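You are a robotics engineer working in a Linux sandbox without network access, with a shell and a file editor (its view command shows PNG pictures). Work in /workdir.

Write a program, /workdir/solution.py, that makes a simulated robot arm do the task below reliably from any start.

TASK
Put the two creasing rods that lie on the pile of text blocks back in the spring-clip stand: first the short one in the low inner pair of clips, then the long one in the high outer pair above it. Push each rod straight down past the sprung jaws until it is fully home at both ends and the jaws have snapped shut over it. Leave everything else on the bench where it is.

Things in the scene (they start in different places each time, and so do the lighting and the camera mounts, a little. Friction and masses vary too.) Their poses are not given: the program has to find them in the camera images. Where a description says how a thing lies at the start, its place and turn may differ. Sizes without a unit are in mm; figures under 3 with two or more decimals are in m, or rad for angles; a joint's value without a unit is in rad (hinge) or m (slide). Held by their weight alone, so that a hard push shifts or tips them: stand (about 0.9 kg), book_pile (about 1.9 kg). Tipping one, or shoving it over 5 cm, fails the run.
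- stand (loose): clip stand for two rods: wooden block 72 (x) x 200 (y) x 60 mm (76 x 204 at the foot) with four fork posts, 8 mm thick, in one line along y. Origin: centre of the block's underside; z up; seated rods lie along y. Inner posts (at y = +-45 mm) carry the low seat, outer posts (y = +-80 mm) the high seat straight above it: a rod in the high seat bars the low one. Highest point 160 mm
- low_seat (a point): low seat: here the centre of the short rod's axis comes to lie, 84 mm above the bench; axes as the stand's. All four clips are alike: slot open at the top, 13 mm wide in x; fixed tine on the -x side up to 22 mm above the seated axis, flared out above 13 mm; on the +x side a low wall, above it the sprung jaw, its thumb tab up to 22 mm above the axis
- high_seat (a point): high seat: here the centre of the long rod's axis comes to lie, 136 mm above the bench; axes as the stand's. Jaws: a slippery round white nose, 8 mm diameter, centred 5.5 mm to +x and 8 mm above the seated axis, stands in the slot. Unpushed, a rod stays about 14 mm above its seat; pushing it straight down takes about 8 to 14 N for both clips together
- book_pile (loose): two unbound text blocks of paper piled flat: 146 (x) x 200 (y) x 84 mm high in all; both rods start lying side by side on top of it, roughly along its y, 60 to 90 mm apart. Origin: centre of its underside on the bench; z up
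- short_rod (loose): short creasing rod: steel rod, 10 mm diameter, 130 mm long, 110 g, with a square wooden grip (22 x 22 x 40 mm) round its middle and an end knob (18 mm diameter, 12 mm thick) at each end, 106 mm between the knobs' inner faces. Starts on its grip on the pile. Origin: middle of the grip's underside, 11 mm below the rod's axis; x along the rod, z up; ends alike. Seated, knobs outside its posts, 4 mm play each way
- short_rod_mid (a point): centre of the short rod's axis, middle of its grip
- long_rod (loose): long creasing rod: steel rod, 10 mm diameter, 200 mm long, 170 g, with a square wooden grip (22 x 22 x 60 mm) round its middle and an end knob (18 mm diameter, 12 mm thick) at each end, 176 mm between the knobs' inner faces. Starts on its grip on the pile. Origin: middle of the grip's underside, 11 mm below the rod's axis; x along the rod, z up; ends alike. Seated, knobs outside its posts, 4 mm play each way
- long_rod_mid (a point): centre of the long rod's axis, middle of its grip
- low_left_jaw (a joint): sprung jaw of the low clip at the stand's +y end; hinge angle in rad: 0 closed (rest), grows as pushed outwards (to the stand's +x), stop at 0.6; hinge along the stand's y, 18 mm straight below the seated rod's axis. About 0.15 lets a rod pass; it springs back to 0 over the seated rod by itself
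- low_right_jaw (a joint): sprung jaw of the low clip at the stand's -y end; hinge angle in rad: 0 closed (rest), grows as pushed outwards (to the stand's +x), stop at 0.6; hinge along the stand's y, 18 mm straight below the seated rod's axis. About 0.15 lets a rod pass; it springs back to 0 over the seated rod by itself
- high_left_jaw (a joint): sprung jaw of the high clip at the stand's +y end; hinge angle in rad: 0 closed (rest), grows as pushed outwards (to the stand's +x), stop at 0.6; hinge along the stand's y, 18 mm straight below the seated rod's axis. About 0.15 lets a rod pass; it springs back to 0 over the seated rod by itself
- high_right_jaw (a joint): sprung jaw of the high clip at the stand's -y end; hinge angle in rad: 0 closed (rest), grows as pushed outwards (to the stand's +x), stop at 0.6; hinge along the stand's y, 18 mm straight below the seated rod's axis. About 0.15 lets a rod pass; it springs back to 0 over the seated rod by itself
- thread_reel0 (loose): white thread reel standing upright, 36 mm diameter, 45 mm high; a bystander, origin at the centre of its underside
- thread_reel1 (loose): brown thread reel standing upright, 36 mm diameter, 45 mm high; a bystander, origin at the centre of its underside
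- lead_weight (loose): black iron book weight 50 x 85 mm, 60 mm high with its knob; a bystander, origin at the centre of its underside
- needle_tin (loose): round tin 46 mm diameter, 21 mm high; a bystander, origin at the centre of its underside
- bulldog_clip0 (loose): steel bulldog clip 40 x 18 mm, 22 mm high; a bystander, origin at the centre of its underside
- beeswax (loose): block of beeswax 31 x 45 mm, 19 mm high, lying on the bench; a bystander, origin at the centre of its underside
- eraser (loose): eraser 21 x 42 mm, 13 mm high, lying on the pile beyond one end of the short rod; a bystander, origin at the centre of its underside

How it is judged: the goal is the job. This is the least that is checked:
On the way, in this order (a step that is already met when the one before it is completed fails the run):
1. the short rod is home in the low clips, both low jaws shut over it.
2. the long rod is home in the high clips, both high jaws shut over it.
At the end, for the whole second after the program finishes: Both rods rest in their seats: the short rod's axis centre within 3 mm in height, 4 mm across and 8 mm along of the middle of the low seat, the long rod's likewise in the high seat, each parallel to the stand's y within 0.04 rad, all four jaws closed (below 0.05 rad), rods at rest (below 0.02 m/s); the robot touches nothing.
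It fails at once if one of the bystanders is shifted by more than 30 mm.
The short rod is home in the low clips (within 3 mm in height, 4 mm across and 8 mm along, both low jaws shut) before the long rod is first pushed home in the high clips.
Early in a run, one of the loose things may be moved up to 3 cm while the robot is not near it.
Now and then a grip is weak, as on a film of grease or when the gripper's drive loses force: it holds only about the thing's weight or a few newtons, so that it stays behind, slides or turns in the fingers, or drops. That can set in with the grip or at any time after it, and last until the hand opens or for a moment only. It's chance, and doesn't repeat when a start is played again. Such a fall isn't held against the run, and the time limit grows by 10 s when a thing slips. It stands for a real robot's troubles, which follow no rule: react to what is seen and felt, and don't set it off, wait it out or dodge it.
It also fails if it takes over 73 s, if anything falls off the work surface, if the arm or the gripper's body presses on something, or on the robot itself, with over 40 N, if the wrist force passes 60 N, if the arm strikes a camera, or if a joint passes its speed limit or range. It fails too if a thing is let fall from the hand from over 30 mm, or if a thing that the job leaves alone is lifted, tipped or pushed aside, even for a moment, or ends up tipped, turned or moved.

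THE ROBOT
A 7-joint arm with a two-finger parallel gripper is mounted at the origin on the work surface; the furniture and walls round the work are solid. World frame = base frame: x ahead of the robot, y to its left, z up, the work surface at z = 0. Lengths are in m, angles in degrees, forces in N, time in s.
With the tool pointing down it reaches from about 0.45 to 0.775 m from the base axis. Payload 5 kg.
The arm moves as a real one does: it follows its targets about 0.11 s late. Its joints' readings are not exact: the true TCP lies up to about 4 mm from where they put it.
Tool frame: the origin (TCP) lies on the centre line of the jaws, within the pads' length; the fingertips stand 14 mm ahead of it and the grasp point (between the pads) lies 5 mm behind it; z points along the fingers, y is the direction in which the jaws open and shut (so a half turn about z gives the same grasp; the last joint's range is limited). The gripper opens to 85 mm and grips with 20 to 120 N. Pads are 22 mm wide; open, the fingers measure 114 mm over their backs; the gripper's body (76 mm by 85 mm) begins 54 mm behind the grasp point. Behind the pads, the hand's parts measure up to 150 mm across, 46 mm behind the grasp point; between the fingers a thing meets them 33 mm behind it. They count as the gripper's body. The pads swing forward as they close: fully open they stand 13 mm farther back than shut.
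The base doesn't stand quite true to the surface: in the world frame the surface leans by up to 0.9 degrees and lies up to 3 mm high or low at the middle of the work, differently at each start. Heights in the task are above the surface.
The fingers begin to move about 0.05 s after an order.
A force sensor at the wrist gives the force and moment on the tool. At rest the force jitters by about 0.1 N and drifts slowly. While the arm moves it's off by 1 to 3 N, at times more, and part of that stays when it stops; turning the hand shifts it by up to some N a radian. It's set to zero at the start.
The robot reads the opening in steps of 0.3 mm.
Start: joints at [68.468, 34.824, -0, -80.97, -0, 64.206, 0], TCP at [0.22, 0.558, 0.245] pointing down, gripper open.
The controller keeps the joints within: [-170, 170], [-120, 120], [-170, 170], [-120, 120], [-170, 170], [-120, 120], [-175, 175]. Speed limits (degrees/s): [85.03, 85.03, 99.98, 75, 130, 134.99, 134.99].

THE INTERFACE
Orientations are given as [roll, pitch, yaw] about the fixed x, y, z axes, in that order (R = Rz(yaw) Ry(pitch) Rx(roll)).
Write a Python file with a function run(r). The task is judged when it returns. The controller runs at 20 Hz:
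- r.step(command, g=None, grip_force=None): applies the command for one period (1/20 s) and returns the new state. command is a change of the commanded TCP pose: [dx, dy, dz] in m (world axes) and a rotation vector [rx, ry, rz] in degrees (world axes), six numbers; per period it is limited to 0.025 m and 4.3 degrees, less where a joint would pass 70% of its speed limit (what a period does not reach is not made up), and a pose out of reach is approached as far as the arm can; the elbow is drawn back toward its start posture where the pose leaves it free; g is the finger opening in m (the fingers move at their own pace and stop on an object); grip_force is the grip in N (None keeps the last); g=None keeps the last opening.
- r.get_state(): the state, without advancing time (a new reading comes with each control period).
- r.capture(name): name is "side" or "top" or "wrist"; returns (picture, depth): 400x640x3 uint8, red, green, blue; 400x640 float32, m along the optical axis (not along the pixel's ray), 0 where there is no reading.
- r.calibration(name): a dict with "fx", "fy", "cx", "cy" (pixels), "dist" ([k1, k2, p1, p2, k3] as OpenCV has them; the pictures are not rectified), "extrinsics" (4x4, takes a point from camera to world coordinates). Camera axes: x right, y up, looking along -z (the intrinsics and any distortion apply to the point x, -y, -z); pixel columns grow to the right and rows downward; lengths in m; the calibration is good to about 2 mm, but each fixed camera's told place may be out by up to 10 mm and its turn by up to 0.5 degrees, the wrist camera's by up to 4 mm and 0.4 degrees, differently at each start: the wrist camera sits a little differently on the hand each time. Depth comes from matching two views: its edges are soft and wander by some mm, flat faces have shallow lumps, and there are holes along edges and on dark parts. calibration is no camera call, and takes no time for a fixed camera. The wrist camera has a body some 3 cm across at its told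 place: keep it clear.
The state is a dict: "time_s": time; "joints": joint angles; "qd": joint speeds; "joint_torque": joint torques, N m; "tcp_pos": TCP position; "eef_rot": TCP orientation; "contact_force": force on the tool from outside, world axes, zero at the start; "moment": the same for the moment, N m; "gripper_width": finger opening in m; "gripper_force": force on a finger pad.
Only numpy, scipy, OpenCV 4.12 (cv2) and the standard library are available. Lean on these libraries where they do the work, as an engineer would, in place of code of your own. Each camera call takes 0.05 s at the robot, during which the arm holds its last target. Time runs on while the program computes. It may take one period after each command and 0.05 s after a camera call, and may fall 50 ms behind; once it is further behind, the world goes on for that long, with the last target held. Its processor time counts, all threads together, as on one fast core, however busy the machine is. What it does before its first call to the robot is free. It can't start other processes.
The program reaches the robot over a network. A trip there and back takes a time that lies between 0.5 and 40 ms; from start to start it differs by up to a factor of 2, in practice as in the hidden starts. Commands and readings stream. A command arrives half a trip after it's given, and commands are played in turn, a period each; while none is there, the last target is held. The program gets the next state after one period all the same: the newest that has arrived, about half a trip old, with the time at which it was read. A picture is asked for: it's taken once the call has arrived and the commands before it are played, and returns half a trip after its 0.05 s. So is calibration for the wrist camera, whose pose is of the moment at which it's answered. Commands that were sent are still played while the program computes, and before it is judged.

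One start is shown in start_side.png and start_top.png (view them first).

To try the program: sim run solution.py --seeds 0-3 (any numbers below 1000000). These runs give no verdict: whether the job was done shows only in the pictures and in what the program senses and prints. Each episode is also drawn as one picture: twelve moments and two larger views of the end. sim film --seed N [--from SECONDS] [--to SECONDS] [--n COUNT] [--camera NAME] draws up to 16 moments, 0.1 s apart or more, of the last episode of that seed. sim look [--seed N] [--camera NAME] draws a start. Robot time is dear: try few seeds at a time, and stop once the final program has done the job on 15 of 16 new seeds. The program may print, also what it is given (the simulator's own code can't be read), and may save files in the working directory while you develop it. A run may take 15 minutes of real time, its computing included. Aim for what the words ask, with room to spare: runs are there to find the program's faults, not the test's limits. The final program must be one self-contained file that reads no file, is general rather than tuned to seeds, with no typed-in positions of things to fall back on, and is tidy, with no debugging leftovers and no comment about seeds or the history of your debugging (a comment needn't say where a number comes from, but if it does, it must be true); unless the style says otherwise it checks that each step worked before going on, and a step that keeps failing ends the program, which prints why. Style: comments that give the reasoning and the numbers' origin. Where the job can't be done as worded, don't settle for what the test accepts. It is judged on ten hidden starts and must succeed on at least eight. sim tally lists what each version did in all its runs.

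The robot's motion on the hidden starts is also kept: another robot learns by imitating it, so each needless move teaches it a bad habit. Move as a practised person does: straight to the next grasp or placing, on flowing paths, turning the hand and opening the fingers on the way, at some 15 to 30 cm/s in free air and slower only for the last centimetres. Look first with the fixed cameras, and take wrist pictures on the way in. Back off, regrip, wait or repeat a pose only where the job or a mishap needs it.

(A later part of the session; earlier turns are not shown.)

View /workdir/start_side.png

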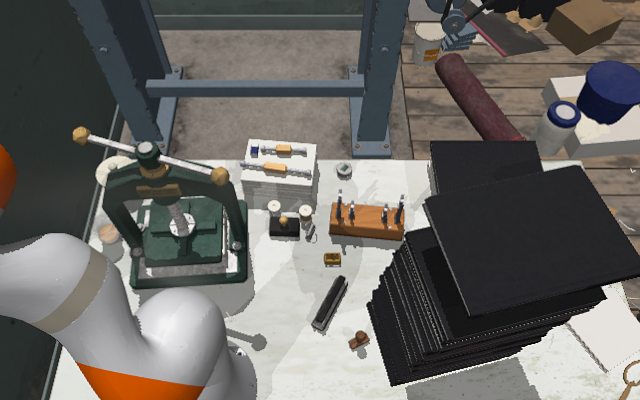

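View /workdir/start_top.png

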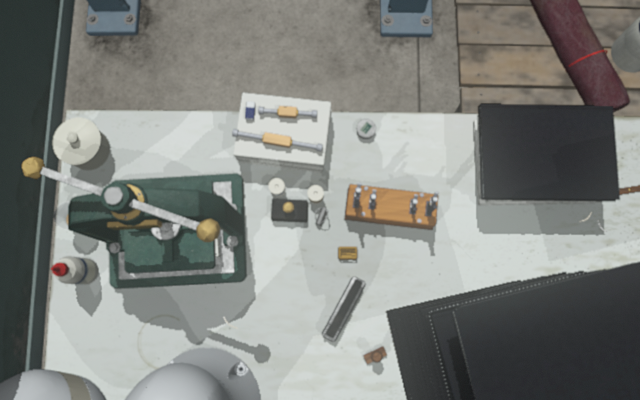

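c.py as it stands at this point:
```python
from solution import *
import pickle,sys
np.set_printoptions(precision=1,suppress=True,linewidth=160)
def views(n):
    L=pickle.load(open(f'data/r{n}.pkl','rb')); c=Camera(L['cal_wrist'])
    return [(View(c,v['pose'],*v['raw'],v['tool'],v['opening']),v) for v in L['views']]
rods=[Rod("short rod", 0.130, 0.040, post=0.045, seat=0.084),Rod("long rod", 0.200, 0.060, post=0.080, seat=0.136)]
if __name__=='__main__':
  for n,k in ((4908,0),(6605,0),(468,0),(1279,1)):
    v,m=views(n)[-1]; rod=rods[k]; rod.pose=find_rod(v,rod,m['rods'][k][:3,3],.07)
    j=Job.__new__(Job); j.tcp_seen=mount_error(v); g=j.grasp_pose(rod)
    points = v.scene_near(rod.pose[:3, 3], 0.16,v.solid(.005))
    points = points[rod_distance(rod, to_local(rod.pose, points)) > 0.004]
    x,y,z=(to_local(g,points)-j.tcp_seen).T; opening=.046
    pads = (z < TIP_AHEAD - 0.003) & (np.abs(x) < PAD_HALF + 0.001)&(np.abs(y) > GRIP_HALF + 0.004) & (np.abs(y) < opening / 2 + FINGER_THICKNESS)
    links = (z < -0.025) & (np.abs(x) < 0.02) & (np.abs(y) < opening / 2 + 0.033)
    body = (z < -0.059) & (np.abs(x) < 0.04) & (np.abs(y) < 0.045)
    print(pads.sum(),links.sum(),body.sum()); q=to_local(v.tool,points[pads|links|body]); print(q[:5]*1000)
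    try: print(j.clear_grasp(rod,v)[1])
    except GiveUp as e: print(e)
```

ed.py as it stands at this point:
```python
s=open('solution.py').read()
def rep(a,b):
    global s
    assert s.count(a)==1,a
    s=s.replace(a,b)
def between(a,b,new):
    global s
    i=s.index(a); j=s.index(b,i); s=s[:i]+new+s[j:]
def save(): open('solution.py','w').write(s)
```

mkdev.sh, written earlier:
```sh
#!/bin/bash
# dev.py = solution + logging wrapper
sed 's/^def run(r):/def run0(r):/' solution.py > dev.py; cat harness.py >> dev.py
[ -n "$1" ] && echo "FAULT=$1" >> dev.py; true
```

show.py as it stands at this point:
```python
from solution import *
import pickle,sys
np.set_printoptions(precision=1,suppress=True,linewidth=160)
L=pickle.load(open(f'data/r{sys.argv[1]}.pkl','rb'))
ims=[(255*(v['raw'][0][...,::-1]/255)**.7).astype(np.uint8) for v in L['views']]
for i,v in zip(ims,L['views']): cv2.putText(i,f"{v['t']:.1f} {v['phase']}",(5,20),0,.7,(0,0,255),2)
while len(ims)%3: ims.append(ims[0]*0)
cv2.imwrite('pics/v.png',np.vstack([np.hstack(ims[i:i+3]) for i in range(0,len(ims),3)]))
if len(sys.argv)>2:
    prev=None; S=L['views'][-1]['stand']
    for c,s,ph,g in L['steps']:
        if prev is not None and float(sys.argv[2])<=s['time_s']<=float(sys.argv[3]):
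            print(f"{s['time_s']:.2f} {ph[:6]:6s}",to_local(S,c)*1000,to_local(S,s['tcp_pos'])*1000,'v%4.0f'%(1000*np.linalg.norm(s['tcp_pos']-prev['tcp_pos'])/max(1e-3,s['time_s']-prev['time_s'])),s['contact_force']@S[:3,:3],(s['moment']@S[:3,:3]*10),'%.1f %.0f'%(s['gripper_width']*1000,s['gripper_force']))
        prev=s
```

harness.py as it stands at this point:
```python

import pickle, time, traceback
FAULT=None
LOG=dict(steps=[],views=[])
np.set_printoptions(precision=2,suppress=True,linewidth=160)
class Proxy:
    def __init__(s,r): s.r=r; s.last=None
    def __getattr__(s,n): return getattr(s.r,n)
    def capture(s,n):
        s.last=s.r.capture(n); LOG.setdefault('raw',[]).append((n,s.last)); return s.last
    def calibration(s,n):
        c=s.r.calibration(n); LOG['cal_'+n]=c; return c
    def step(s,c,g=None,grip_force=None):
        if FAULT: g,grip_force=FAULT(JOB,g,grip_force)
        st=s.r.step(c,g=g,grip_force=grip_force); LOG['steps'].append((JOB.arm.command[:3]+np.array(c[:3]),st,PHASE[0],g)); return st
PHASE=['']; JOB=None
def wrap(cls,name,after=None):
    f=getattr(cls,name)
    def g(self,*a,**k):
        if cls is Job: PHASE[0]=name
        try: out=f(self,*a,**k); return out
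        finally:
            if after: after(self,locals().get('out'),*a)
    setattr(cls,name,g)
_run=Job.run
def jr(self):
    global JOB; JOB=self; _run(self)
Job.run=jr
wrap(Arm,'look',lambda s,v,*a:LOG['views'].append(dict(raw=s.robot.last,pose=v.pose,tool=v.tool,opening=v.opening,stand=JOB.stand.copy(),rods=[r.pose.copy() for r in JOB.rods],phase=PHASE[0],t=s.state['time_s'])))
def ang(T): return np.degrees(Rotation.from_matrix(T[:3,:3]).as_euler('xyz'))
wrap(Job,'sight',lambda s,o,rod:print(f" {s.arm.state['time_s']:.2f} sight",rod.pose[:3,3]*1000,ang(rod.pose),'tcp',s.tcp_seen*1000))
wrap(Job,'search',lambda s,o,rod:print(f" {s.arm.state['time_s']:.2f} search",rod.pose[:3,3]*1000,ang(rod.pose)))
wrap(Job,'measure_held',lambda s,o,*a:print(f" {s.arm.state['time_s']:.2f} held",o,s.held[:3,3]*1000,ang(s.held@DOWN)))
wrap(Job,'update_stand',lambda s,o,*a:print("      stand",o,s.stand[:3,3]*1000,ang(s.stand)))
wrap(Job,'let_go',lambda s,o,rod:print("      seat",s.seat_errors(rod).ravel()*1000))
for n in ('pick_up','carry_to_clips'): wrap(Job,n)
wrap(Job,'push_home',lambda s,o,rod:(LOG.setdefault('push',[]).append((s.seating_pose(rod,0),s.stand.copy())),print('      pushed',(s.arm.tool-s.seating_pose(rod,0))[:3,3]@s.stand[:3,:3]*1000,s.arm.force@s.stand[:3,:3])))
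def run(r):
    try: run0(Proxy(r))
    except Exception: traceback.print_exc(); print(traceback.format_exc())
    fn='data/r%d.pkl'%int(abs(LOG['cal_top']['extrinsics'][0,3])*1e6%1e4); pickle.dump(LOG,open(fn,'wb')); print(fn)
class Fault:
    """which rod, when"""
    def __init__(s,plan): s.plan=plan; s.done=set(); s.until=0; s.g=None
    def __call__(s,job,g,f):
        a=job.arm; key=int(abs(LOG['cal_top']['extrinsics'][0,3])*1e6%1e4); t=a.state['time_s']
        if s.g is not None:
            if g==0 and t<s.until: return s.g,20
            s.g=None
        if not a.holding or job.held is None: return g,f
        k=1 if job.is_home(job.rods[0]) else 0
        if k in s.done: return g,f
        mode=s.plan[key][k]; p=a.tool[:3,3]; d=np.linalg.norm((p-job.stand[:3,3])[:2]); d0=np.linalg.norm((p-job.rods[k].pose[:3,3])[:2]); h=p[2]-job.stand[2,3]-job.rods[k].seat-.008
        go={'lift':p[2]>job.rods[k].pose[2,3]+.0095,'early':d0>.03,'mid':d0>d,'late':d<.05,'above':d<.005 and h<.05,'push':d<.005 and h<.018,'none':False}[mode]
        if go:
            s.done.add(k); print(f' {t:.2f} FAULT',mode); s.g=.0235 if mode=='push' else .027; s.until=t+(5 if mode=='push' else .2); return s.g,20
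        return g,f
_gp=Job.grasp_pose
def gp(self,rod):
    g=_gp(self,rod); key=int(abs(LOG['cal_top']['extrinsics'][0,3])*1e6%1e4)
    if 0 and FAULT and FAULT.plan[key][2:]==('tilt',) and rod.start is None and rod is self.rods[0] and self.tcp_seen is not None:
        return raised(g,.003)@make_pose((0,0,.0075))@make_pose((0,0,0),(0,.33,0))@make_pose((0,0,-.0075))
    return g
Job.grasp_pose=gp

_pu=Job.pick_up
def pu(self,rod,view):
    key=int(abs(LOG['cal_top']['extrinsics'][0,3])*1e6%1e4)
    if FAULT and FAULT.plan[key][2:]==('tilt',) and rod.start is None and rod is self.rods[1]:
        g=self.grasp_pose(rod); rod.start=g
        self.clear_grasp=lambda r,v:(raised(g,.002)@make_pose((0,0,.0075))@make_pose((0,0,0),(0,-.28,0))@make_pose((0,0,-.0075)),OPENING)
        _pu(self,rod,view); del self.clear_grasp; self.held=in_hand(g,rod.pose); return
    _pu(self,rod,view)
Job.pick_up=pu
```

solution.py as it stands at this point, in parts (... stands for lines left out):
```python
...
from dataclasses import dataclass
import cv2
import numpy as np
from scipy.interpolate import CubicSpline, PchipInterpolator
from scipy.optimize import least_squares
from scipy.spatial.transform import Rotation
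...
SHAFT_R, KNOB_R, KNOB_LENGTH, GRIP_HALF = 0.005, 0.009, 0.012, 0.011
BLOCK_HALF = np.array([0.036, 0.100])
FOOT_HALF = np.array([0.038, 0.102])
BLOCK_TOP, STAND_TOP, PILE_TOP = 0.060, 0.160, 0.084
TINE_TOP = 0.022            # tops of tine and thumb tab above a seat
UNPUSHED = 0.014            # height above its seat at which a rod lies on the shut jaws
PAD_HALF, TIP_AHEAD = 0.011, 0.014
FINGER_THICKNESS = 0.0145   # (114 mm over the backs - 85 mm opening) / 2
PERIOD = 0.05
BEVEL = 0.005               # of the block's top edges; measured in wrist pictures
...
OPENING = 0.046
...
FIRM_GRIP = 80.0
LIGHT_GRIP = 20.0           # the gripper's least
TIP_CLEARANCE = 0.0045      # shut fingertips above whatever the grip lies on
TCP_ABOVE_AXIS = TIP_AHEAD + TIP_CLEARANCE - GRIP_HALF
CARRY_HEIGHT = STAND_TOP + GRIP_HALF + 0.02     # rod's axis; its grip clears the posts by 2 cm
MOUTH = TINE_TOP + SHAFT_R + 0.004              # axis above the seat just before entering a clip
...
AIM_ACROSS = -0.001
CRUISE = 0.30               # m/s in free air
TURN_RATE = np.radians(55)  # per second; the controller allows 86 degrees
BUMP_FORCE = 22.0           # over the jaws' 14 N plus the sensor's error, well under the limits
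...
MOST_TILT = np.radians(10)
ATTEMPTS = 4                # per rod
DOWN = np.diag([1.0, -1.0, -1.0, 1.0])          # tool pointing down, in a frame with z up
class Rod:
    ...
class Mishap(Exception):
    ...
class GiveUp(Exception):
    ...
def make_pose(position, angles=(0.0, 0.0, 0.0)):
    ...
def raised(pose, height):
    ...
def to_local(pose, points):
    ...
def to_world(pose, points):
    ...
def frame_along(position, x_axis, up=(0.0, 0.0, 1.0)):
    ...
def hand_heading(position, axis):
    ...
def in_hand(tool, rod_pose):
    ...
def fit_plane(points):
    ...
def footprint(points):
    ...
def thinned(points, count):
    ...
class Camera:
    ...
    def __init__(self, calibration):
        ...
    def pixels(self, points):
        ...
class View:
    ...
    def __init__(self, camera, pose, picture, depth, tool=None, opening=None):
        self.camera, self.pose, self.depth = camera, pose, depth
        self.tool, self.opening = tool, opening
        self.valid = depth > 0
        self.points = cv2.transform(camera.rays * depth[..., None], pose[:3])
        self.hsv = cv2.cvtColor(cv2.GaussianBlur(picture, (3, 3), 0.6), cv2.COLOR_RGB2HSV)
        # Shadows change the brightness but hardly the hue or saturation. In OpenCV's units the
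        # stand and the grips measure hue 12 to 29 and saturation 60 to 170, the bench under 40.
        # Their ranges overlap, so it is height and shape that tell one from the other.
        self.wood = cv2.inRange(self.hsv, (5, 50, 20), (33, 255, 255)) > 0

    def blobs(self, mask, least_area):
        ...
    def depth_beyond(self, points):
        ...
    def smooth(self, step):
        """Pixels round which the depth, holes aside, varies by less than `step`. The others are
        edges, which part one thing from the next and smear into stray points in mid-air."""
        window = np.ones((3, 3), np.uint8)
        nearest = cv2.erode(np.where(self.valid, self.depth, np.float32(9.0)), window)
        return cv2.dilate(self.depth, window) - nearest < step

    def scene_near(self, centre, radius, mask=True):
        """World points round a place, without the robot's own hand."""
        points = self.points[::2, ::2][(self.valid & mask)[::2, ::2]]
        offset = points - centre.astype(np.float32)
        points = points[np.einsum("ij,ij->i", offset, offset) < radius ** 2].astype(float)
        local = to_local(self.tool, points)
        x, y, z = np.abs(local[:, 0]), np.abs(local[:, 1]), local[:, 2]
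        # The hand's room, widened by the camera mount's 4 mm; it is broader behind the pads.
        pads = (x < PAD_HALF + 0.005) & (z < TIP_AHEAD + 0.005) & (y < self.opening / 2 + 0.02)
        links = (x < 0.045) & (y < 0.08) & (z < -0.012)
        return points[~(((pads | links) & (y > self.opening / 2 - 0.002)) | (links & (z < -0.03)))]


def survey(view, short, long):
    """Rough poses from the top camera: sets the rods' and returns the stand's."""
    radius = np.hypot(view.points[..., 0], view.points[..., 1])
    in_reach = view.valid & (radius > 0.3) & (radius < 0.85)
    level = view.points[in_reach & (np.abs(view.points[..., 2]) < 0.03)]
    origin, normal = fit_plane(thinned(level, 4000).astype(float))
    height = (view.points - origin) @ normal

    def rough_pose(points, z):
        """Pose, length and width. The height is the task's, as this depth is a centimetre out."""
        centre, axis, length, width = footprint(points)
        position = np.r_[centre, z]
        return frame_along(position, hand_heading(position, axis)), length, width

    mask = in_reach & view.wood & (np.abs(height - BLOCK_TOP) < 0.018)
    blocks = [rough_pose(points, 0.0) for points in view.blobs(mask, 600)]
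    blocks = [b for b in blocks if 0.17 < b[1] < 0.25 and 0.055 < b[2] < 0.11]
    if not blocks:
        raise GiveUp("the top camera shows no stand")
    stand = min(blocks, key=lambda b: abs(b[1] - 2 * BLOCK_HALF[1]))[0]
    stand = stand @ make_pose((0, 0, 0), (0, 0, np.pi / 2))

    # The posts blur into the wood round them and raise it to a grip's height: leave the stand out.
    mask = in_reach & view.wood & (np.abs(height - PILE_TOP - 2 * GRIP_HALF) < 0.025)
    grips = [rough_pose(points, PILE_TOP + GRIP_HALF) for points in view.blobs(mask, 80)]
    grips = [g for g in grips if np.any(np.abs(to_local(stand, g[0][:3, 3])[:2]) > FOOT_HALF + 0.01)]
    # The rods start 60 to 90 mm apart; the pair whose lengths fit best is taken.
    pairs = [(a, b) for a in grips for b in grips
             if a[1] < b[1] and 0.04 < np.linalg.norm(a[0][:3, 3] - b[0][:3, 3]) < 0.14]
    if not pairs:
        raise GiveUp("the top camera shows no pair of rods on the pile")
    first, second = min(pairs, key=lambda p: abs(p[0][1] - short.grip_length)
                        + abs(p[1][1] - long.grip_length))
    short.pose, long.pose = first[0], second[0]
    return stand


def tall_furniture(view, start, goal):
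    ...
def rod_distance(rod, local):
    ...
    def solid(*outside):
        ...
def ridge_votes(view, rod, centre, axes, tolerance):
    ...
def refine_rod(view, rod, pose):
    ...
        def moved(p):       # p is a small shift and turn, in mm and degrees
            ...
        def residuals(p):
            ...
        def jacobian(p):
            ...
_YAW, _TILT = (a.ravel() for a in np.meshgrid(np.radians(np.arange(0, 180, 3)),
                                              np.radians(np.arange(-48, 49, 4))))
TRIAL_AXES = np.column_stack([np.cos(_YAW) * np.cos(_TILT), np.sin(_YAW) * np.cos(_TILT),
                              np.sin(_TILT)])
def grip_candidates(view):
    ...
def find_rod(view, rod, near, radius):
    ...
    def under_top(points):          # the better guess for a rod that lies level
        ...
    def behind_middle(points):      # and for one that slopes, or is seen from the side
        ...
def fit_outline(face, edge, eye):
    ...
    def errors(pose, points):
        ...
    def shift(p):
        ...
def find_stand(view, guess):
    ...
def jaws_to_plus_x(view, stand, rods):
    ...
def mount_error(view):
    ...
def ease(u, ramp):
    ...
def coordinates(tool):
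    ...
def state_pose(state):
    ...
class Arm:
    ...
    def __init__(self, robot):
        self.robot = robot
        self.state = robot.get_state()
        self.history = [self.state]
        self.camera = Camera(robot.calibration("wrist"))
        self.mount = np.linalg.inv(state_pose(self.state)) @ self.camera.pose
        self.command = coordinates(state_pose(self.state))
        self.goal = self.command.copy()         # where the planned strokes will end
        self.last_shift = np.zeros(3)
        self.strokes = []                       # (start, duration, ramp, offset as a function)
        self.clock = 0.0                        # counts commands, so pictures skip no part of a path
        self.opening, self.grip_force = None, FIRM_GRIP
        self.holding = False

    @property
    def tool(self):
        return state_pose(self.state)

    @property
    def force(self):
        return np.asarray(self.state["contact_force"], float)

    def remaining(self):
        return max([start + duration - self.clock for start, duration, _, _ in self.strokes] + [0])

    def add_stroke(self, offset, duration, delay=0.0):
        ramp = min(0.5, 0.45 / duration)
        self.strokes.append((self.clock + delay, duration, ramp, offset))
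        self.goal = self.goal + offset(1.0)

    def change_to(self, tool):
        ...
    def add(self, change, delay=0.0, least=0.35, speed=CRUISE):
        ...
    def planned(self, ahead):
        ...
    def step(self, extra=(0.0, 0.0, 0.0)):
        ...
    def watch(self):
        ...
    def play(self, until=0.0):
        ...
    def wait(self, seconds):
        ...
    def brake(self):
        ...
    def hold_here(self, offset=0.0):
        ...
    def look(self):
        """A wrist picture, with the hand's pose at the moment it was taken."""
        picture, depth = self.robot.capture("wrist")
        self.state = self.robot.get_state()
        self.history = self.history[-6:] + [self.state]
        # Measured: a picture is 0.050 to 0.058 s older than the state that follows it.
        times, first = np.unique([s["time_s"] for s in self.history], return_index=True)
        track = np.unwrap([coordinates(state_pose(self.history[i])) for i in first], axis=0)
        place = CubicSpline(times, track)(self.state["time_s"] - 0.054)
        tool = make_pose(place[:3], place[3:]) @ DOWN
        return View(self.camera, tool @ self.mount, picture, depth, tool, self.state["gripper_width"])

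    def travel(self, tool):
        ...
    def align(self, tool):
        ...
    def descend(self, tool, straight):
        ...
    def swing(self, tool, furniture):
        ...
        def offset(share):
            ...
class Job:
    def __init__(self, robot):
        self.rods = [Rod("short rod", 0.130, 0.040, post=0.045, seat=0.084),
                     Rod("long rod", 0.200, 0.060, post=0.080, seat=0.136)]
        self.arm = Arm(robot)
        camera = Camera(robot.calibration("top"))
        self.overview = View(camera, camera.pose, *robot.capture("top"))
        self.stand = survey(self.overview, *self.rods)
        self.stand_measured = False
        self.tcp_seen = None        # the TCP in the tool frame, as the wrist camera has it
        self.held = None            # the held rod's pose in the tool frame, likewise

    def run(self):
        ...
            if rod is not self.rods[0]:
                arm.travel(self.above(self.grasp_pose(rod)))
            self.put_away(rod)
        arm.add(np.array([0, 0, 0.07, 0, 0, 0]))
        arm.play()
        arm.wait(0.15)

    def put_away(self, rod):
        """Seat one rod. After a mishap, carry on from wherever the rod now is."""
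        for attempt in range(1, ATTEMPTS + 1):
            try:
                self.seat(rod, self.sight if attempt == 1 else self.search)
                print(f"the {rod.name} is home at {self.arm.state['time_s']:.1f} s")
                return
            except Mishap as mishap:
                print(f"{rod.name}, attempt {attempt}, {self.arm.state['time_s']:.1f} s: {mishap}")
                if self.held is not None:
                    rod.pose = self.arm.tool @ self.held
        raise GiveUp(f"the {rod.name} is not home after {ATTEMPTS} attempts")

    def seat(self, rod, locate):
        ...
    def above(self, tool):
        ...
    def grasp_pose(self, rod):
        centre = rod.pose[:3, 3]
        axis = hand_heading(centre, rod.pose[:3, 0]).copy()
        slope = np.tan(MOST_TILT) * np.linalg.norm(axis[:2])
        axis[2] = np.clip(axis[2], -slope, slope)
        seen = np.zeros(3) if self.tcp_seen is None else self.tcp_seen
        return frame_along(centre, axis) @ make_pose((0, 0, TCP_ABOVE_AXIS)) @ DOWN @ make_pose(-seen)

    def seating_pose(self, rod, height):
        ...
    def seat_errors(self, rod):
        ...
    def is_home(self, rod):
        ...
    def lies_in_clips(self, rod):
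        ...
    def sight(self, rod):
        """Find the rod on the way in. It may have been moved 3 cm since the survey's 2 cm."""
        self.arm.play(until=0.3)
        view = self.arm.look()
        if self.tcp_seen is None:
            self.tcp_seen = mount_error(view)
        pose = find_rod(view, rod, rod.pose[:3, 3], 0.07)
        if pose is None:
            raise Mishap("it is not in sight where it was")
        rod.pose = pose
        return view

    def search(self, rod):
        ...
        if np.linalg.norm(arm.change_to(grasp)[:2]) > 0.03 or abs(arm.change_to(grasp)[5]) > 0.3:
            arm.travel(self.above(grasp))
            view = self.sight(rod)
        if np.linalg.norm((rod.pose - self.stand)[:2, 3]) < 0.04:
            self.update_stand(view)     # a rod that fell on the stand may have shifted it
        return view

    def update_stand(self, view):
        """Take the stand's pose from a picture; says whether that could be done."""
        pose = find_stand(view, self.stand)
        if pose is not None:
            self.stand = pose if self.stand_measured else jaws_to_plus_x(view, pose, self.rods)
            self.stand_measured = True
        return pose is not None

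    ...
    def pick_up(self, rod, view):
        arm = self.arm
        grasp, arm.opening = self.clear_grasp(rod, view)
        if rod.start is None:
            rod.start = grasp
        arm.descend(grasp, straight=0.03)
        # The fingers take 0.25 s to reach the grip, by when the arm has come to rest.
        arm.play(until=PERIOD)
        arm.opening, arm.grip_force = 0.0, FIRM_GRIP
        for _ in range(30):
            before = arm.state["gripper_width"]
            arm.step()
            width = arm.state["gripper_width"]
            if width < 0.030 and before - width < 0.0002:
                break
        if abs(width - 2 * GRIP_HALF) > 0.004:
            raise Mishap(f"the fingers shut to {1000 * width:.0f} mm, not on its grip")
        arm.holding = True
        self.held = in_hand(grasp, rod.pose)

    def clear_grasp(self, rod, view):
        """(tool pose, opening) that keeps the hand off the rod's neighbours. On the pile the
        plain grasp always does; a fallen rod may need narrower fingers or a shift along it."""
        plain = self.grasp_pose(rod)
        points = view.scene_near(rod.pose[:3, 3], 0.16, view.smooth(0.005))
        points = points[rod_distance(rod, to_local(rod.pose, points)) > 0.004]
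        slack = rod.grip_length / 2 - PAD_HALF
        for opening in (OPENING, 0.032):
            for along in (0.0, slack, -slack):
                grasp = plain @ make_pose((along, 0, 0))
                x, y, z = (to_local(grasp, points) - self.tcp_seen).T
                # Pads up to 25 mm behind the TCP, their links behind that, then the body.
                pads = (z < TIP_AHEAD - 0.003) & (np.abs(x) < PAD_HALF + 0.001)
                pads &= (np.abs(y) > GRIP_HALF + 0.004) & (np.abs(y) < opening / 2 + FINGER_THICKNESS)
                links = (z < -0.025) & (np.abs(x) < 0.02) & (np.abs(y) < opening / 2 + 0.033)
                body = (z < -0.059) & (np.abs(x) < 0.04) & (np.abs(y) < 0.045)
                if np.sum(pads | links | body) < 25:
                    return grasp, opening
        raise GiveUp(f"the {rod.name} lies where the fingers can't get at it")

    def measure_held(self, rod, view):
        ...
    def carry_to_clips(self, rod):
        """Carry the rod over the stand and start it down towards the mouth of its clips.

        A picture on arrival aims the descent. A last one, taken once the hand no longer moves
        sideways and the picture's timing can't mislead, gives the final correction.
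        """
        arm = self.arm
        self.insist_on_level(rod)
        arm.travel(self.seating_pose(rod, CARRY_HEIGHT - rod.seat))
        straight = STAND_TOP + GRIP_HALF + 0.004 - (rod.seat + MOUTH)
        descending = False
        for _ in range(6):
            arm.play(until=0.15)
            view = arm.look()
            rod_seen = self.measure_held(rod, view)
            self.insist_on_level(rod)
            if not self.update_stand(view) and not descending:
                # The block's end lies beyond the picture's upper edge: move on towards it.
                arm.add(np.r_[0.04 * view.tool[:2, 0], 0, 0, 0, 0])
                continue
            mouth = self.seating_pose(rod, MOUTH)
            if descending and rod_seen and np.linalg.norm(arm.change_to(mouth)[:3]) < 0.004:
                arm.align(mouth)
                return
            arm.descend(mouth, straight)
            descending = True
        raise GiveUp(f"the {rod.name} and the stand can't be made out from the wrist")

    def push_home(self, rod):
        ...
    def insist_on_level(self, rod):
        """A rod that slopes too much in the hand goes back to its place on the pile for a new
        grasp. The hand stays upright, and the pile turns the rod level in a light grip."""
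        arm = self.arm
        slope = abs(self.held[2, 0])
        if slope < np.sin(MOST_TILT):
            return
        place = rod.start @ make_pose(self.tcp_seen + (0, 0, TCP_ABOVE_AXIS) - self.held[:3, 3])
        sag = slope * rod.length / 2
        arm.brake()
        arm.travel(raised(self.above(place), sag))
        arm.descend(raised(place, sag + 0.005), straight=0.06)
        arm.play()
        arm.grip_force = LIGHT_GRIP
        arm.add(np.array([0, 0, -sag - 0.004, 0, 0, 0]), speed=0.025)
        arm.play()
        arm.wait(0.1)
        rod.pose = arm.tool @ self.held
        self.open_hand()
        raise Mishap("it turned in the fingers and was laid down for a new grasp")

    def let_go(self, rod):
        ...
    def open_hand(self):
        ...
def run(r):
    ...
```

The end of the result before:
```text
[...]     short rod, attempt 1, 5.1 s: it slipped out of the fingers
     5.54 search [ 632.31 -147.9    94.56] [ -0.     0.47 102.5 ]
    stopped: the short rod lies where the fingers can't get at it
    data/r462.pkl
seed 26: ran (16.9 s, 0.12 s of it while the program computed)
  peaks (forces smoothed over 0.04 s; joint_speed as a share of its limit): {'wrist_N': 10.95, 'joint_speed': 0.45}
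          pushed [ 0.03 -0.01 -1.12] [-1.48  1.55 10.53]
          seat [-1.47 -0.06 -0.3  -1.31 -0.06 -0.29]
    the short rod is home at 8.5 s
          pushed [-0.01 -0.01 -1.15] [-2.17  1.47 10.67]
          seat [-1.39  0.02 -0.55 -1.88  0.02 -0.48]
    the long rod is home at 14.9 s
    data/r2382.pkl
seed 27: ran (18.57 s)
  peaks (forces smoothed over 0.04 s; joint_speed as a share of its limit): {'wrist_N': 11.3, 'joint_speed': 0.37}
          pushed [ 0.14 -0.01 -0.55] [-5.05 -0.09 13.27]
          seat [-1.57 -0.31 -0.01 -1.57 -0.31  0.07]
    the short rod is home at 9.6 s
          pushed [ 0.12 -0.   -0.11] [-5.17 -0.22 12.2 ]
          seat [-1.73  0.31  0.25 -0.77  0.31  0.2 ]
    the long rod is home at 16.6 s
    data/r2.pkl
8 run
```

```bash
cd /workdir; python3 show.py 462 4.2 5.6; cat > g.py <<'E'
from c import *
ims=[]
for n,idx in ((462,[1]),(7579,[1,2]),(1642,[1,2,3]),(7232,[1,2,3])):
    V=views(n)
    for i in idx:
        v,m=V[i]; im=(255*(m['raw'][0][...,::-1]/255)**.7).astype(np.uint8); cv2.putText(im,f"{n} {m['t']:.1f}",(5,20),0,.7,(0,0,255),2); ims.append(im)
        print(n,m['t'],v.tool[:3,3]*1000,m['stand'][:3,3]*1000,V[-1][1]['stand'][:3,3]*1000)
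cv2.imwrite('pics/v.png',np.vstack([np.hstack(ims[i:i+3]) for i in range(0,len(ims),3)]))
v,m=views(462)[1]; rod=rods[0]; rod.pose=find_rod(v,rod,m['rods'][0][:3,3],.3)
j=Job.__new__(Job); j.tcp_seen=mount_error(views(462)[0][0]); g=j.grasp_pose(rod); print(j.tcp_seen*1000)
points = v.scene_near(rod.pose[:3, 3], 0.16,v.smooth(.005))
points = points[rod_distance(rod, to_local(rod.pose, points)) > 0.004]
x,y,z=(to_local(g,points)-j.tcp_seen).T; opening=.046
pads = (z < TIP_AHEAD - 0.003) & (np.abs(x) < PAD_HALF + 0.001)&(np.abs(y) > GRIP_HALF + 0.004) & (np.abs(y) < opening / 2 + FINGER_THICKNESS)
links = (z < -0.025) & (np.abs(x) < 0.02) & (np.abs(y) < opening / 2 + 0.033)
body = (z < -0.059) & (np.abs(x) < 0.04) & (np.abs(y) < 0.045)
print(v.opening,pads.sum(),links.sum(),body.sum()); q=to_local(v.tool,points[pads|links|body]); print(q[::len(q)//12]*1000)
E
python3 g.py
```

View /workdir/pics/v.png

```text
4.23 pick_u [266.8 236.3 103.7] [266.7 236.3 106.6] v  62 [ 0.4  0.8 -0.3] [-0.1  0.1 -0. ] 45.9 0
4.28 pick_u [266.8 236.3 103.6] [266.7 236.3 104.8] v  35 [ 0.1  0.3 -0.4] [-0.   0.2 -0. ] 45.9 0
4.33 pick_u [266.8 236.3 103.6] [266.7 236.3 104. ] v  17 [-0.1  0.3 -0.2] [-0.1  0.1 -0. ] 40.2 0
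4.38 pick_u [266.8 236.3 103.6] [266.7 236.3 103.7] v   6 [0.1 0.1 0.1] [-0.   0.1 -0. ] 32.7 0
4.43 pick_u [266.8 236.3 103.6] [266.8 236.3 103.6] v   2 [0.2 0.3 0.2] [-0.1  0.1 -0. ] 25.3 0
4.48 pick_u [266.8 236.3 103.6] [266.8 236.2 103.9] v   5 [1.6 0.1 8.5] [ 1.5  1.2 -0.1] 20.1 78
4.53 pick_u [266.8 236.3 103.6] [266.9 236.2 103.9] v   2 [-1.3  1.   8.2] [ 1.4  3.9 -0.1] 20.1 78
4.58 carry_ [266.8 236.3 103.9] [266.9 236.2 103.9] v   1 [-1.1  0.9  7.5] [ 1.3  3.5 -0.1] 20.1 78
4.63 carry_ [266.8 236.3 105.9] [266.9 236.2 104. ] v   2 [0.7 0.1 0.3] [-0.4 -0.6 -0.1] 20.1 78
4.68 carry_ [266.8 236.3 110.9] [266.8 236.3 104.7] v  15 [ 0.2  0.4 -2.6] [-0.1  0.1 -0. ] 20.1 78
4.73 carry_ [266.8 236.3 119.5] [266.6 236.4 107.4] v  52 [-0.3  0.5 -3.2] [-0.   0.1 -0.1] 21.2 39
4.78 carry_ [266.8 236.3 131.4] [266.5 236.4 112.9] v 110 [ 0.3  0.5 -4.5] [-0.1  0.2 -0.1] 21.8 10
4.83 carry_ [266.8 236.3 145.7] [266.5 236.4 121.6] v 175 [ 0.4 -0.  -2.8] [-0.1  0.1 -0. ] 21.8 5
4.88 carry_ [266.7 236.2 160.6] [266.6 236.4 133.3] v 234 [ 0.1 -0.9 -1.3] [-0.   0.1  0. ] 18.9 0
4.93 carry_ [266.1 235.7 174.4] [266.7 236.3 146.9] v 272 [ 0.7 -0.2 -0.6] [ 0. -0. -0.] 10.6 0
4.98 carry_ [265.7 235.3 184.8] [266.7 236.1 160.9] v 281 [-0.3  1.2  2.2] [ 0.  0. -0.] 2.6 0
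5.03 carry_ [265.4 235.  191.7] [266.4 235.6 173.7] v 254 [0.1 0.5 3.3] [-0.1  0.1 -0. ] 0.0 0
5.08 carry_ [265.2 234.9 195.2] [266.1 235.2 183.6] v 199 [-0.1 -0.4  2.9] [-0.1  0.1 -0. ] 0.0 0
5.13 carry_ [265.2 234.9 195.2] [265.8 234.9 190.3] v 135 [-0.3 -0.5  3.3] [-0.1  0.1 -0. ] 0.0 0
5.18 search [265.2 234.9 195.2] [265.6 234.8 193.7] v  67 [-0.3  0.4  2. ] [-0.1  0.1 -0.1] 0.0 0
5.23 search [265.2 234.9 195.2] [265.4 234.8 194.8] v  22 [0.  0.5 0.9] [-0.1  0.1 -0.1] 6.0 0
5.28 search [265.2 234.9 195.2] [265.4 234.8 195.2] v   8 [0.2 0.4 0.4] [ 0.   0.1 -0.1] 13.2 0
5.33 search [265.2 234.9 195.2] [265.3 234.9 195.2] v   2 [0.1 0.3 0.1] [-0.1  0.1 -0. ] 20.7 0
5.38 search [265.2 234.9 195.2] [265.3 234.8 195.2] v   1 [0.3 0.4 0.1] [-0.1  0.1 -0.1] 28.4 0
5.43 search [265.2 234.9 195.2] [265.3 234.9 195.3] v   1 [ 0.2  0.3 -0. ] [-0.1  0.1 -0.1] 35.9 0
5.48 search [265.2 234.9 195.2] [265.3 234.9 195.2] v   1 [0.1 0.3 0. ] [-0.1  0.1 -0. ] 43.3 0
462 5.5417 [ 626.8 -152.7  195.2] [ 403.9 -428.1    0. ] [ 403.9 -428.1    0. ]
7579 6.225 [ 499.4 -395.6  198. ] [ 493.1 -410.1    0. ] [ 494.9 -423.6    6.4]
7579 6.5333 [ 492.  -417.8  198.1] [ 493.1 -410.1    0. ] [ 494.9 -423.6    6.4]
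1642 7.025 [ 600.7 -100.8  199.1] [607.2 -90.4   0. ] [ 612.7 -129.4    1.8]
1642 7.2833 [607.6 -97.5 199.2] [607.2 -90.4   0. ] [ 612.7 -129.4    1.8]
1642 7.5833 [ 615.4 -133.1  199.1] [607.2 -90.4   0. ] [ 612.7 -129.4    1.8]
7232 6.9417 [602.6 -79.6 200.2] [610.4 -69.4   0. ] [ 615.8 -117.     6.6]
7232 7.25 [605.9 -73.3 200.2] [610.4 -69.4   0. ] [ 615.8 -117.     6.6]
7232 7.575 [ 604.5 -112.3  200.2] [610.4 -69.4   0. ] [ 615.8 -117.     6.6]
[-2.1 -2.9  1. ]
0.045919999999999996 68 100 100
[[  8.9  20.5   5.8]
 [  8.7  19.8  -1.9]
 [  8.8  20.1  -6.4]
 [  8.4  20.4 -10. ]
 [  8.6  20.7 -14.4]
 [  7.7  19.6 -18. ]
 [  8.7  20.5 -21.9]
 [  8.5  20.1 -24.9]
 [  1.2  19.1 -18.5]
 [  4.   19.7 -24.5]
 [  3.5  20.9 -26. ]
 [  1.8  20.9 -27. ]
 [ -3.8  20.  -25.5]]
```

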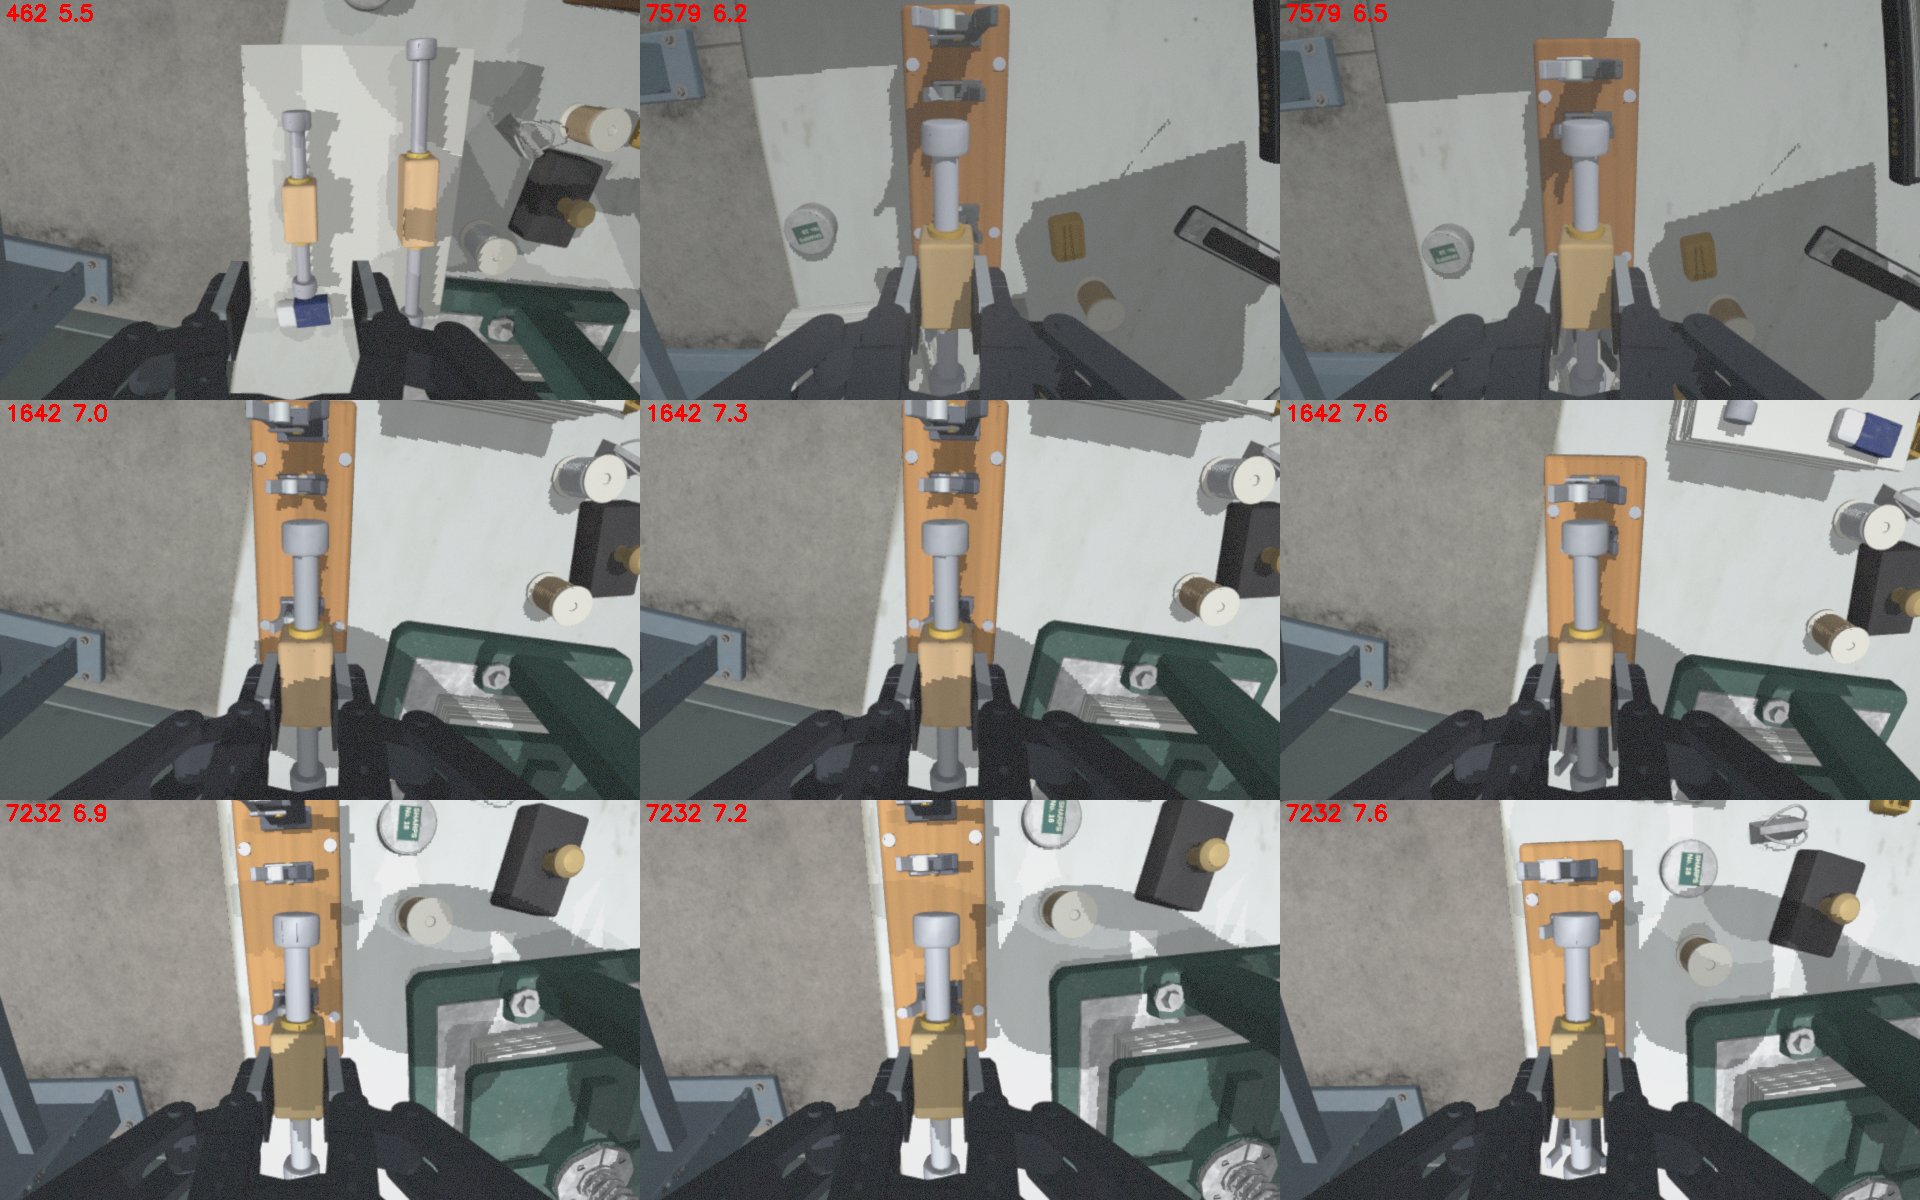

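```bash
cd /workdir; python3 - <<'E'
from ed import *
rep("        self.tool, self.opening = tool, opening\n","        self.tool, self.opening = tool, opening\n        self.tcp_seen = np.zeros(3)     # where this camera sees the TCP, in the tool frame\n")
rep("        local = to_local(self.tool, points)\n        x, y, z = np.abs","        local = to_local(self.tool, points) - self.tcp_seen\n        x, y, z = np.abs")
between("    def scene_near(self","def survey(",'''    def scene_near(self, centre, radius, mask=True, between_fingers=True):
        """World points round a place, without the robot's own hand."""
        points = self.points[::2, ::2][(self.valid & mask)[::2, ::2]]
        offset = points - centre.astype(np.float32)
        points = points[np.einsum("ij,ij->i", offset, offset) < radius ** 2].astype(float)
        local = to_local(self.tool, points) - self.tcp_seen
        x, y, z = np.abs(local[:, 0]), np.abs(local[:, 1]), local[:, 2]
        # The hand's room, with 5 mm for the depth's blur; it is broader behind the pads.
        hand = (x < PAD_HALF + 0.005) & (y < self.opening / 2 + 0.02) & (z < TIP_AHEAD + 0.005)
        hand |= (x < 0.045) & (y < 0.08) & (z < -0.012)
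        if between_fingers:
            hand &= (y > self.opening / 2 - 0.001) | (z < -0.03)
        return points[~hand]


''')
rep("0.16, view.smooth(0.005))","0.16, view.smooth(0.005), between_fingers=False)")
between("def survey(view","    # The rods start 60",'''def rough_wood(view, height, tolerance, least_area):
    """(pose on the bench, length, width) of each patch of wood that the top camera sees at a
    height. Its depth may be a centimetre out, so heights are taken from the bench as it sees it."""
    radius = np.hypot(view.points[..., 0], view.points[..., 1])
    in_reach = view.valid & (radius > 0.3) & (radius < 0.85)
    level = view.points[in_reach & (np.abs(view.points[..., 2]) < 0.03)]
    origin, normal = fit_plane(thinned(level, 4000).astype(float))
    mask = in_reach & view.wood
    mask[mask] = np.abs((view.points[mask] - origin) @ normal - height) < tolerance
    for points in view.blobs(mask, least_area):
        centre, axis, length, width = footprint(points)
        yield frame_along(np.r_[centre, 0.0], hand_heading(centre, axis)), length, width


def rough_stand(view):
    """The stand's pose from the top camera, or None unless its whole block shows."""
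    for pose, length, width in rough_wood(view, BLOCK_TOP, 0.018, 600):
        if 0.185 < length < 0.25 and 0.06 < width < 0.11:
            return pose @ make_pose((0, 0, 0), (0, 0, np.pi / 2))
    return None


def rough_rods(view, stand, short, long):
    """Set the rods' poses from the top camera."""
    # The posts blur into the wood round them and raise it to a grip's height: leave the stand out.
    grips = [(raised(pose, PILE_TOP + GRIP_HALF), length)
             for pose, length, _ in rough_wood(view, PILE_TOP + 2 * GRIP_HALF, 0.025, 80)
             if np.any(np.abs(to_local(stand, pose[:3, 3])[:2]) > FOOT_HALF + 0.01)]
''')
rep("    short.pose, long.pose = first[0], second[0]\n    return stand\n","    short.pose, long.pose = first[0], second[0]\n")
rep('''        return View(self.camera, tool @ self.mount, picture, depth, tool, self.state["gripper_width"])
''','''        view = View(self.camera, tool @ self.mount, picture, depth, tool, self.state["gripper_width"])
        if not self.mount_measured:
            self.tcp_seen, self.mount_measured = mount_error(view), True
        view.tcp_seen = self.tcp_seen
        return view
''')
rep("        self.command = coordinates(state_pose(self.state))\n","        self.tcp_seen, self.mount_measured = np.zeros(3), False\n        self.command = coordinates(state_pose(self.state))\n")
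between("        camera = Camera(robot.calibration(\"top\"))","    def put_away",'''        self.robot = robot
        self.top_camera = Camera(robot.calibration("top"))
        self.stand = None
        self.stand_measured = False     # by the wrist camera
        self.held = None                # the held rod's pose in the tool frame, as that camera has it

    def overview(self):
        return View(self.top_camera, self.top_camera.pose, *self.robot.capture("top"))

    def run(self):
        arm = self.arm
        short, long = self.rods
        view = self.overview()
        self.stand = rough_stand(view)
        if self.stand is None:
            raise GiveUp("the top camera shows no stand")
        rough_rods(view, self.stand, short, long)

        arm.opening = OPENING
        above = self.above(self.grasp_pose(short))
        arm.swing(above, tall_furniture(view, arm.goal, above[:3, 3]))
        self.put_away(short)
        arm.travel(self.above(self.grasp_pose(long)))
        self.put_away(long)
        arm.travel(self.above(arm.tool))
        arm.play()
        arm.wait(0.15)

''')
rep('''        seen = np.zeros(3) if self.tcp_seen is None else self.tcp_seen
        return frame_along(centre, axis) @ make_pose((0, 0, TCP_ABOVE_AXIS)) @ DOWN @ make_pose(-seen)
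''','''        return (frame_along(centre, axis) @ make_pose((0, 0, TCP_ABOVE_AXIS)) @ DOWN
                @ make_pose(-self.arm.tcp_seen))
''')
rep('''        if self.tcp_seen is None:
            self.tcp_seen = mount_error(view)
''','')
rep("(to_local(grasp, points) - self.tcp_seen)","(to_local(grasp, points) - view.tcp_seen)")
rep("make_pose(self.tcp_seen + (0","make_pose(arm.tcp_seen + (0")
rep('''        arm.opening, arm.grip_force = 0.0, FIRM_GRIP
''','''        arm.opening, arm.grip_force = 0.0, FIRM_GRIP
        if not self.stand_measured:
            arm.step()
            self.look_ahead(view)
''')
rep("    def update_stand(self, view):",'''    def look_ahead(self, view):
        """Things may have been moved since the first survey. While the fingers shut on the short
        rod there is time to place the stand and the long rod anew, so as to go straight to them."""
        stand = rough_stand(self.overview())
        if stand is not None:
            self.stand = stand
        long = self.rods[1]
        pose = find_rod(view, long, long.pose[:3, 3], 0.07)
        if pose is not None:
            long.pose = pose

    def update_stand(self, view):''')
rep('''        arm.travel(self.seating_pose(rod, CARRY_HEIGHT - rod.seat))
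''','''        arrival = self.seating_pose(rod, CARRY_HEIGHT - rod.seat)
        if not self.stand_measured:
            # The block's end is only 3 cm inside the picture, and the survey may be 2 cm out.
            arrival = arrival @ make_pose((0.012, 0, 0))
        arm.travel(arrival)
''')
rep("            arm.play(until=0.15)\n","            arm.play(until=0.15 if self.stand_measured else 0.05)\n")
rep("arm.add(np.r_[0.04 * view.tool[:2, 0], 0, 0, 0, 0])","arm.add(np.r_[0.03 * view.tool[:2, 0], 0, 0, 0, 0])")
save()
h=open('harness.py').read()
h=h.replace("s.tcp_seen*1000","s.arm.tcp_seen*1000").replace("and self.tcp_seen is not None","")
h+='''
wrap(Job,'look_ahead',lambda s,o,*a:print("      ahead",s.stand[:3,3]*1000,s.rods[1].pose[:3,3]*1000))
'''
open('harness.py','w').write(h)
E
./mkdev.sh; sim run dev.py --seeds 20,21,24,25 | grep -v -e 'held True' -e printed -e drawn
```

```text
seed 20: ran (19.56 s, 0.23 s of it while the program computed)
  peaks (forces smoothed over 0.04 s; joint_speed as a share of its limit): {'wrist_N': 11.49, 'joint_speed': 0.42}
     3.43 sight [ 624.73 -152.92  100.01] [ 0.    0.34 88.79] tcp [ 0.03 -0.17 -0.35]
          ahead [ 491.9  -432.26    0.  ] [ 558.63 -169.23   99.23]
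    short rod, attempt 1, 5.2 s: it slipped out of the fingers
     5.64 search [ 623.41 -152.92   99.58] [ 0.    0.58 86.64]
          ahead [ 492.07 -434.11    0.  ] [ 558.04 -170.17   98.92]
          stand True [ 493.97 -422.23    6.19] [-0.47 -0.8  -1.77]
          stand True [ 494.29 -423.7     5.41] [-0.47 -0.76 -1.94]
          pushed [ 0.15 -0.13 -1.27] [ 0.48 -2.47 10.6 ]
          stand True [ 494.85 -423.6     6.28] [-0.41 -0.68 -2.12]
          seat [-1.63  0.17 -0.12 -1.71  0.17 -0.07]
    the short rod is home at 11.2 s
     12.80 sight [ 557.69 -170.41   98.95] [ 0.    0.5  87.54] tcp [ 0.03 -0.17 -0.35]
          stand True [ 494.66 -424.02    5.96] [-0.57 -0.84 -2.05]
          stand True [ 495.17 -423.47    6.34] [-0.61 -0.77 -2.06]
          pushed [ 0.06  0.02 -0.44] [ 0.13 -2.2  10.03]
          stand True [ 495.06 -423.25    6.19] [-0.49 -0.82 -1.83]
          seat [-1.18  0.46 -0.17 -1.01  0.46  0.12]
    the long rod is home at 17.7 s
    data/r7579.pkl
seed 21: ran (19.66 s, 0.12 s of it while the program computed)
  peaks (forces smoothed over 0.04 s; joint_speed as a share of its limit): {'wrist_N': 11.11, 'joint_speed': 0.3}
     4.23 sight [ 482.45 -361.94  100.39] [ 0.    0.52 93.04] tcp [ 1.21 -0.22 -0.3 ]
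          ahead [ 625.56 -114.97    0.  ] [ 558.85 -360.71   99.37]
          stand True [ 611.82 -129.67    1.7 ] [-0.43  0.93 11.86]
          stand True [ 612.25 -129.45    2.18] [-0.42  0.92 11.72]
          pushed [ 0.12 -0.02 -1.01] [-2.5   0.52 11.64]
          stand True [ 612.72 -128.95    1.69] [-0.32  0.88 11.74]
          seat [-1.04 -0.28 -0.17 -0.71 -0.28 -0.14]
    the short rod is home at 9.6 s
     11.00 sight [ 558.39 -361.15   99.15] [-0.    0.71 92.13] tcp [ 1.21 -0.22 -0.3 ]
    long rod, attempt 1, 12.8 s: it slipped out of the fingers
     13.15 search [ 557.99 -362.07   98.89] [ 0.    0.52 92.31]
          stand True [ 612.42 -129.71    1.44] [-0.61  0.83 11.59]
          stand True [ 612.3  -129.43    1.81] [-0.52  0.84 11.86]
          pushed [ 0.16 -0.07 -0.62] [-2.85  0.4  12.86]
          stand True [ 612.65 -128.71    1.63] [-0.4   0.86 12.15]
          seat [-1.34 -0.82 -0.3  -1.59 -0.82 -0.04]
    the long rod is home at 17.8 s
    data/r1642.pkl
seed 24: ran (18.06 s, 0.12 s of it while the program computed)
  peaks (forces smoothed over 0.04 s; joint_speed as a share of its limit): {'wrist_N': 9.84, 'joint_speed': 0.41}
     4.08 sight [ 532.23 -355.68   97.9 ] [ 0.   -0.59 82.63] tcp [ 3.09 -3.2   1.65]
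          ahead [608.47 -70.24   0.  ] [ 603.41 -357.3    98.86]
          stand False [608.47 -70.24   0.  ] [ 0.    0.   -0.95]
          stand True [ 614.97 -116.61    6.3 ] [ 0.37 -0.87  0.07]
          stand True [ 615.31 -116.73    6.5 ] [ 0.43 -0.91 -0.19]
          pushed [ 0.11 -0.04 -1.26] [-0.02  0.35 10.53]
          stand True [ 616.05 -116.52    5.85] [ 0.53 -0.93 -0.2 ]
          seat [-1.65  0.18 -0.25 -1.63  0.18 -0.27]
    the short rod is home at 9.8 s
     11.20 sight [ 602.5  -360.47   98.26] [ 0.   -0.46 76.47] tcp [ 3.09 -3.2   1.65]
          stand True [ 615.97 -117.51    6.06] [ 0.32 -0.92 -0.16]
          stand True [ 615.9  -117.02    6.56] [ 0.31 -0.98  0.05]
          pushed [ 0.09 -0.03 -1.41] [-0.21  0.2  10.5 ]
          stand True [ 616.33 -116.37    6.02] [ 0.47 -0.9  -0.03]
          seat [-1.38 -0.5  -0.6  -1.52 -0.5  -0.54]
    the long rod is home at 16.2 s
    data/r7232.pkl
seed 25: ran (17.52 s, 0.23 s of it while the program computed)
  peaks (forces smoothed over 0.04 s; joint_speed as a share of its limit): {'wrist_N': 10.81, 'joint_speed': 0.35}
     3.34 sight [ 630.61 -148.21   95.12] [  0.     0.38 100.59] tcp [-2.07 -2.95  0.3 ]
          ahead [ 421.04 -442.73    0.  ] [ 558.02 -167.53   95.59]
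          stand True [ 427.2  -436.59    2.99] [-0.43  0.42  9.61]
          stand True [ 427.62 -437.32    2.66] [-0.44  0.33  9.2 ]
          pushed [ 0.1  -0.08  0.56] [-0.82  1.88  9.94]
          stand True [ 428.56 -436.93    3.52] [-0.36  0.32  8.98]
          seat [-1.42 -0.47 -0.   -1.07 -0.47 -0.11]
    the short rod is home at 8.9 s
     10.46 sight [ 557.14 -169.49   95.03] [  0.     0.44 104.01] tcp [-2.07 -2.95  0.3 ]
          stand True [ 429.5  -436.8     2.95] [-0.52  0.4   8.92]
          stand True [ 429.11 -437.33    3.2 ] [-0.61  0.39  8.98]
          pushed [ 0.04 -0.02 -0.06] [-0.68  1.66  8.62]
          stand True [ 429.84 -436.45    3.11] [-0.44  0.34  8.8 ]
          seat [-1.05 -0.71  0.05 -1.43 -0.71  0.45]
    the long rod is home at 15.7 s
    data/r462.pkl
4 run
```

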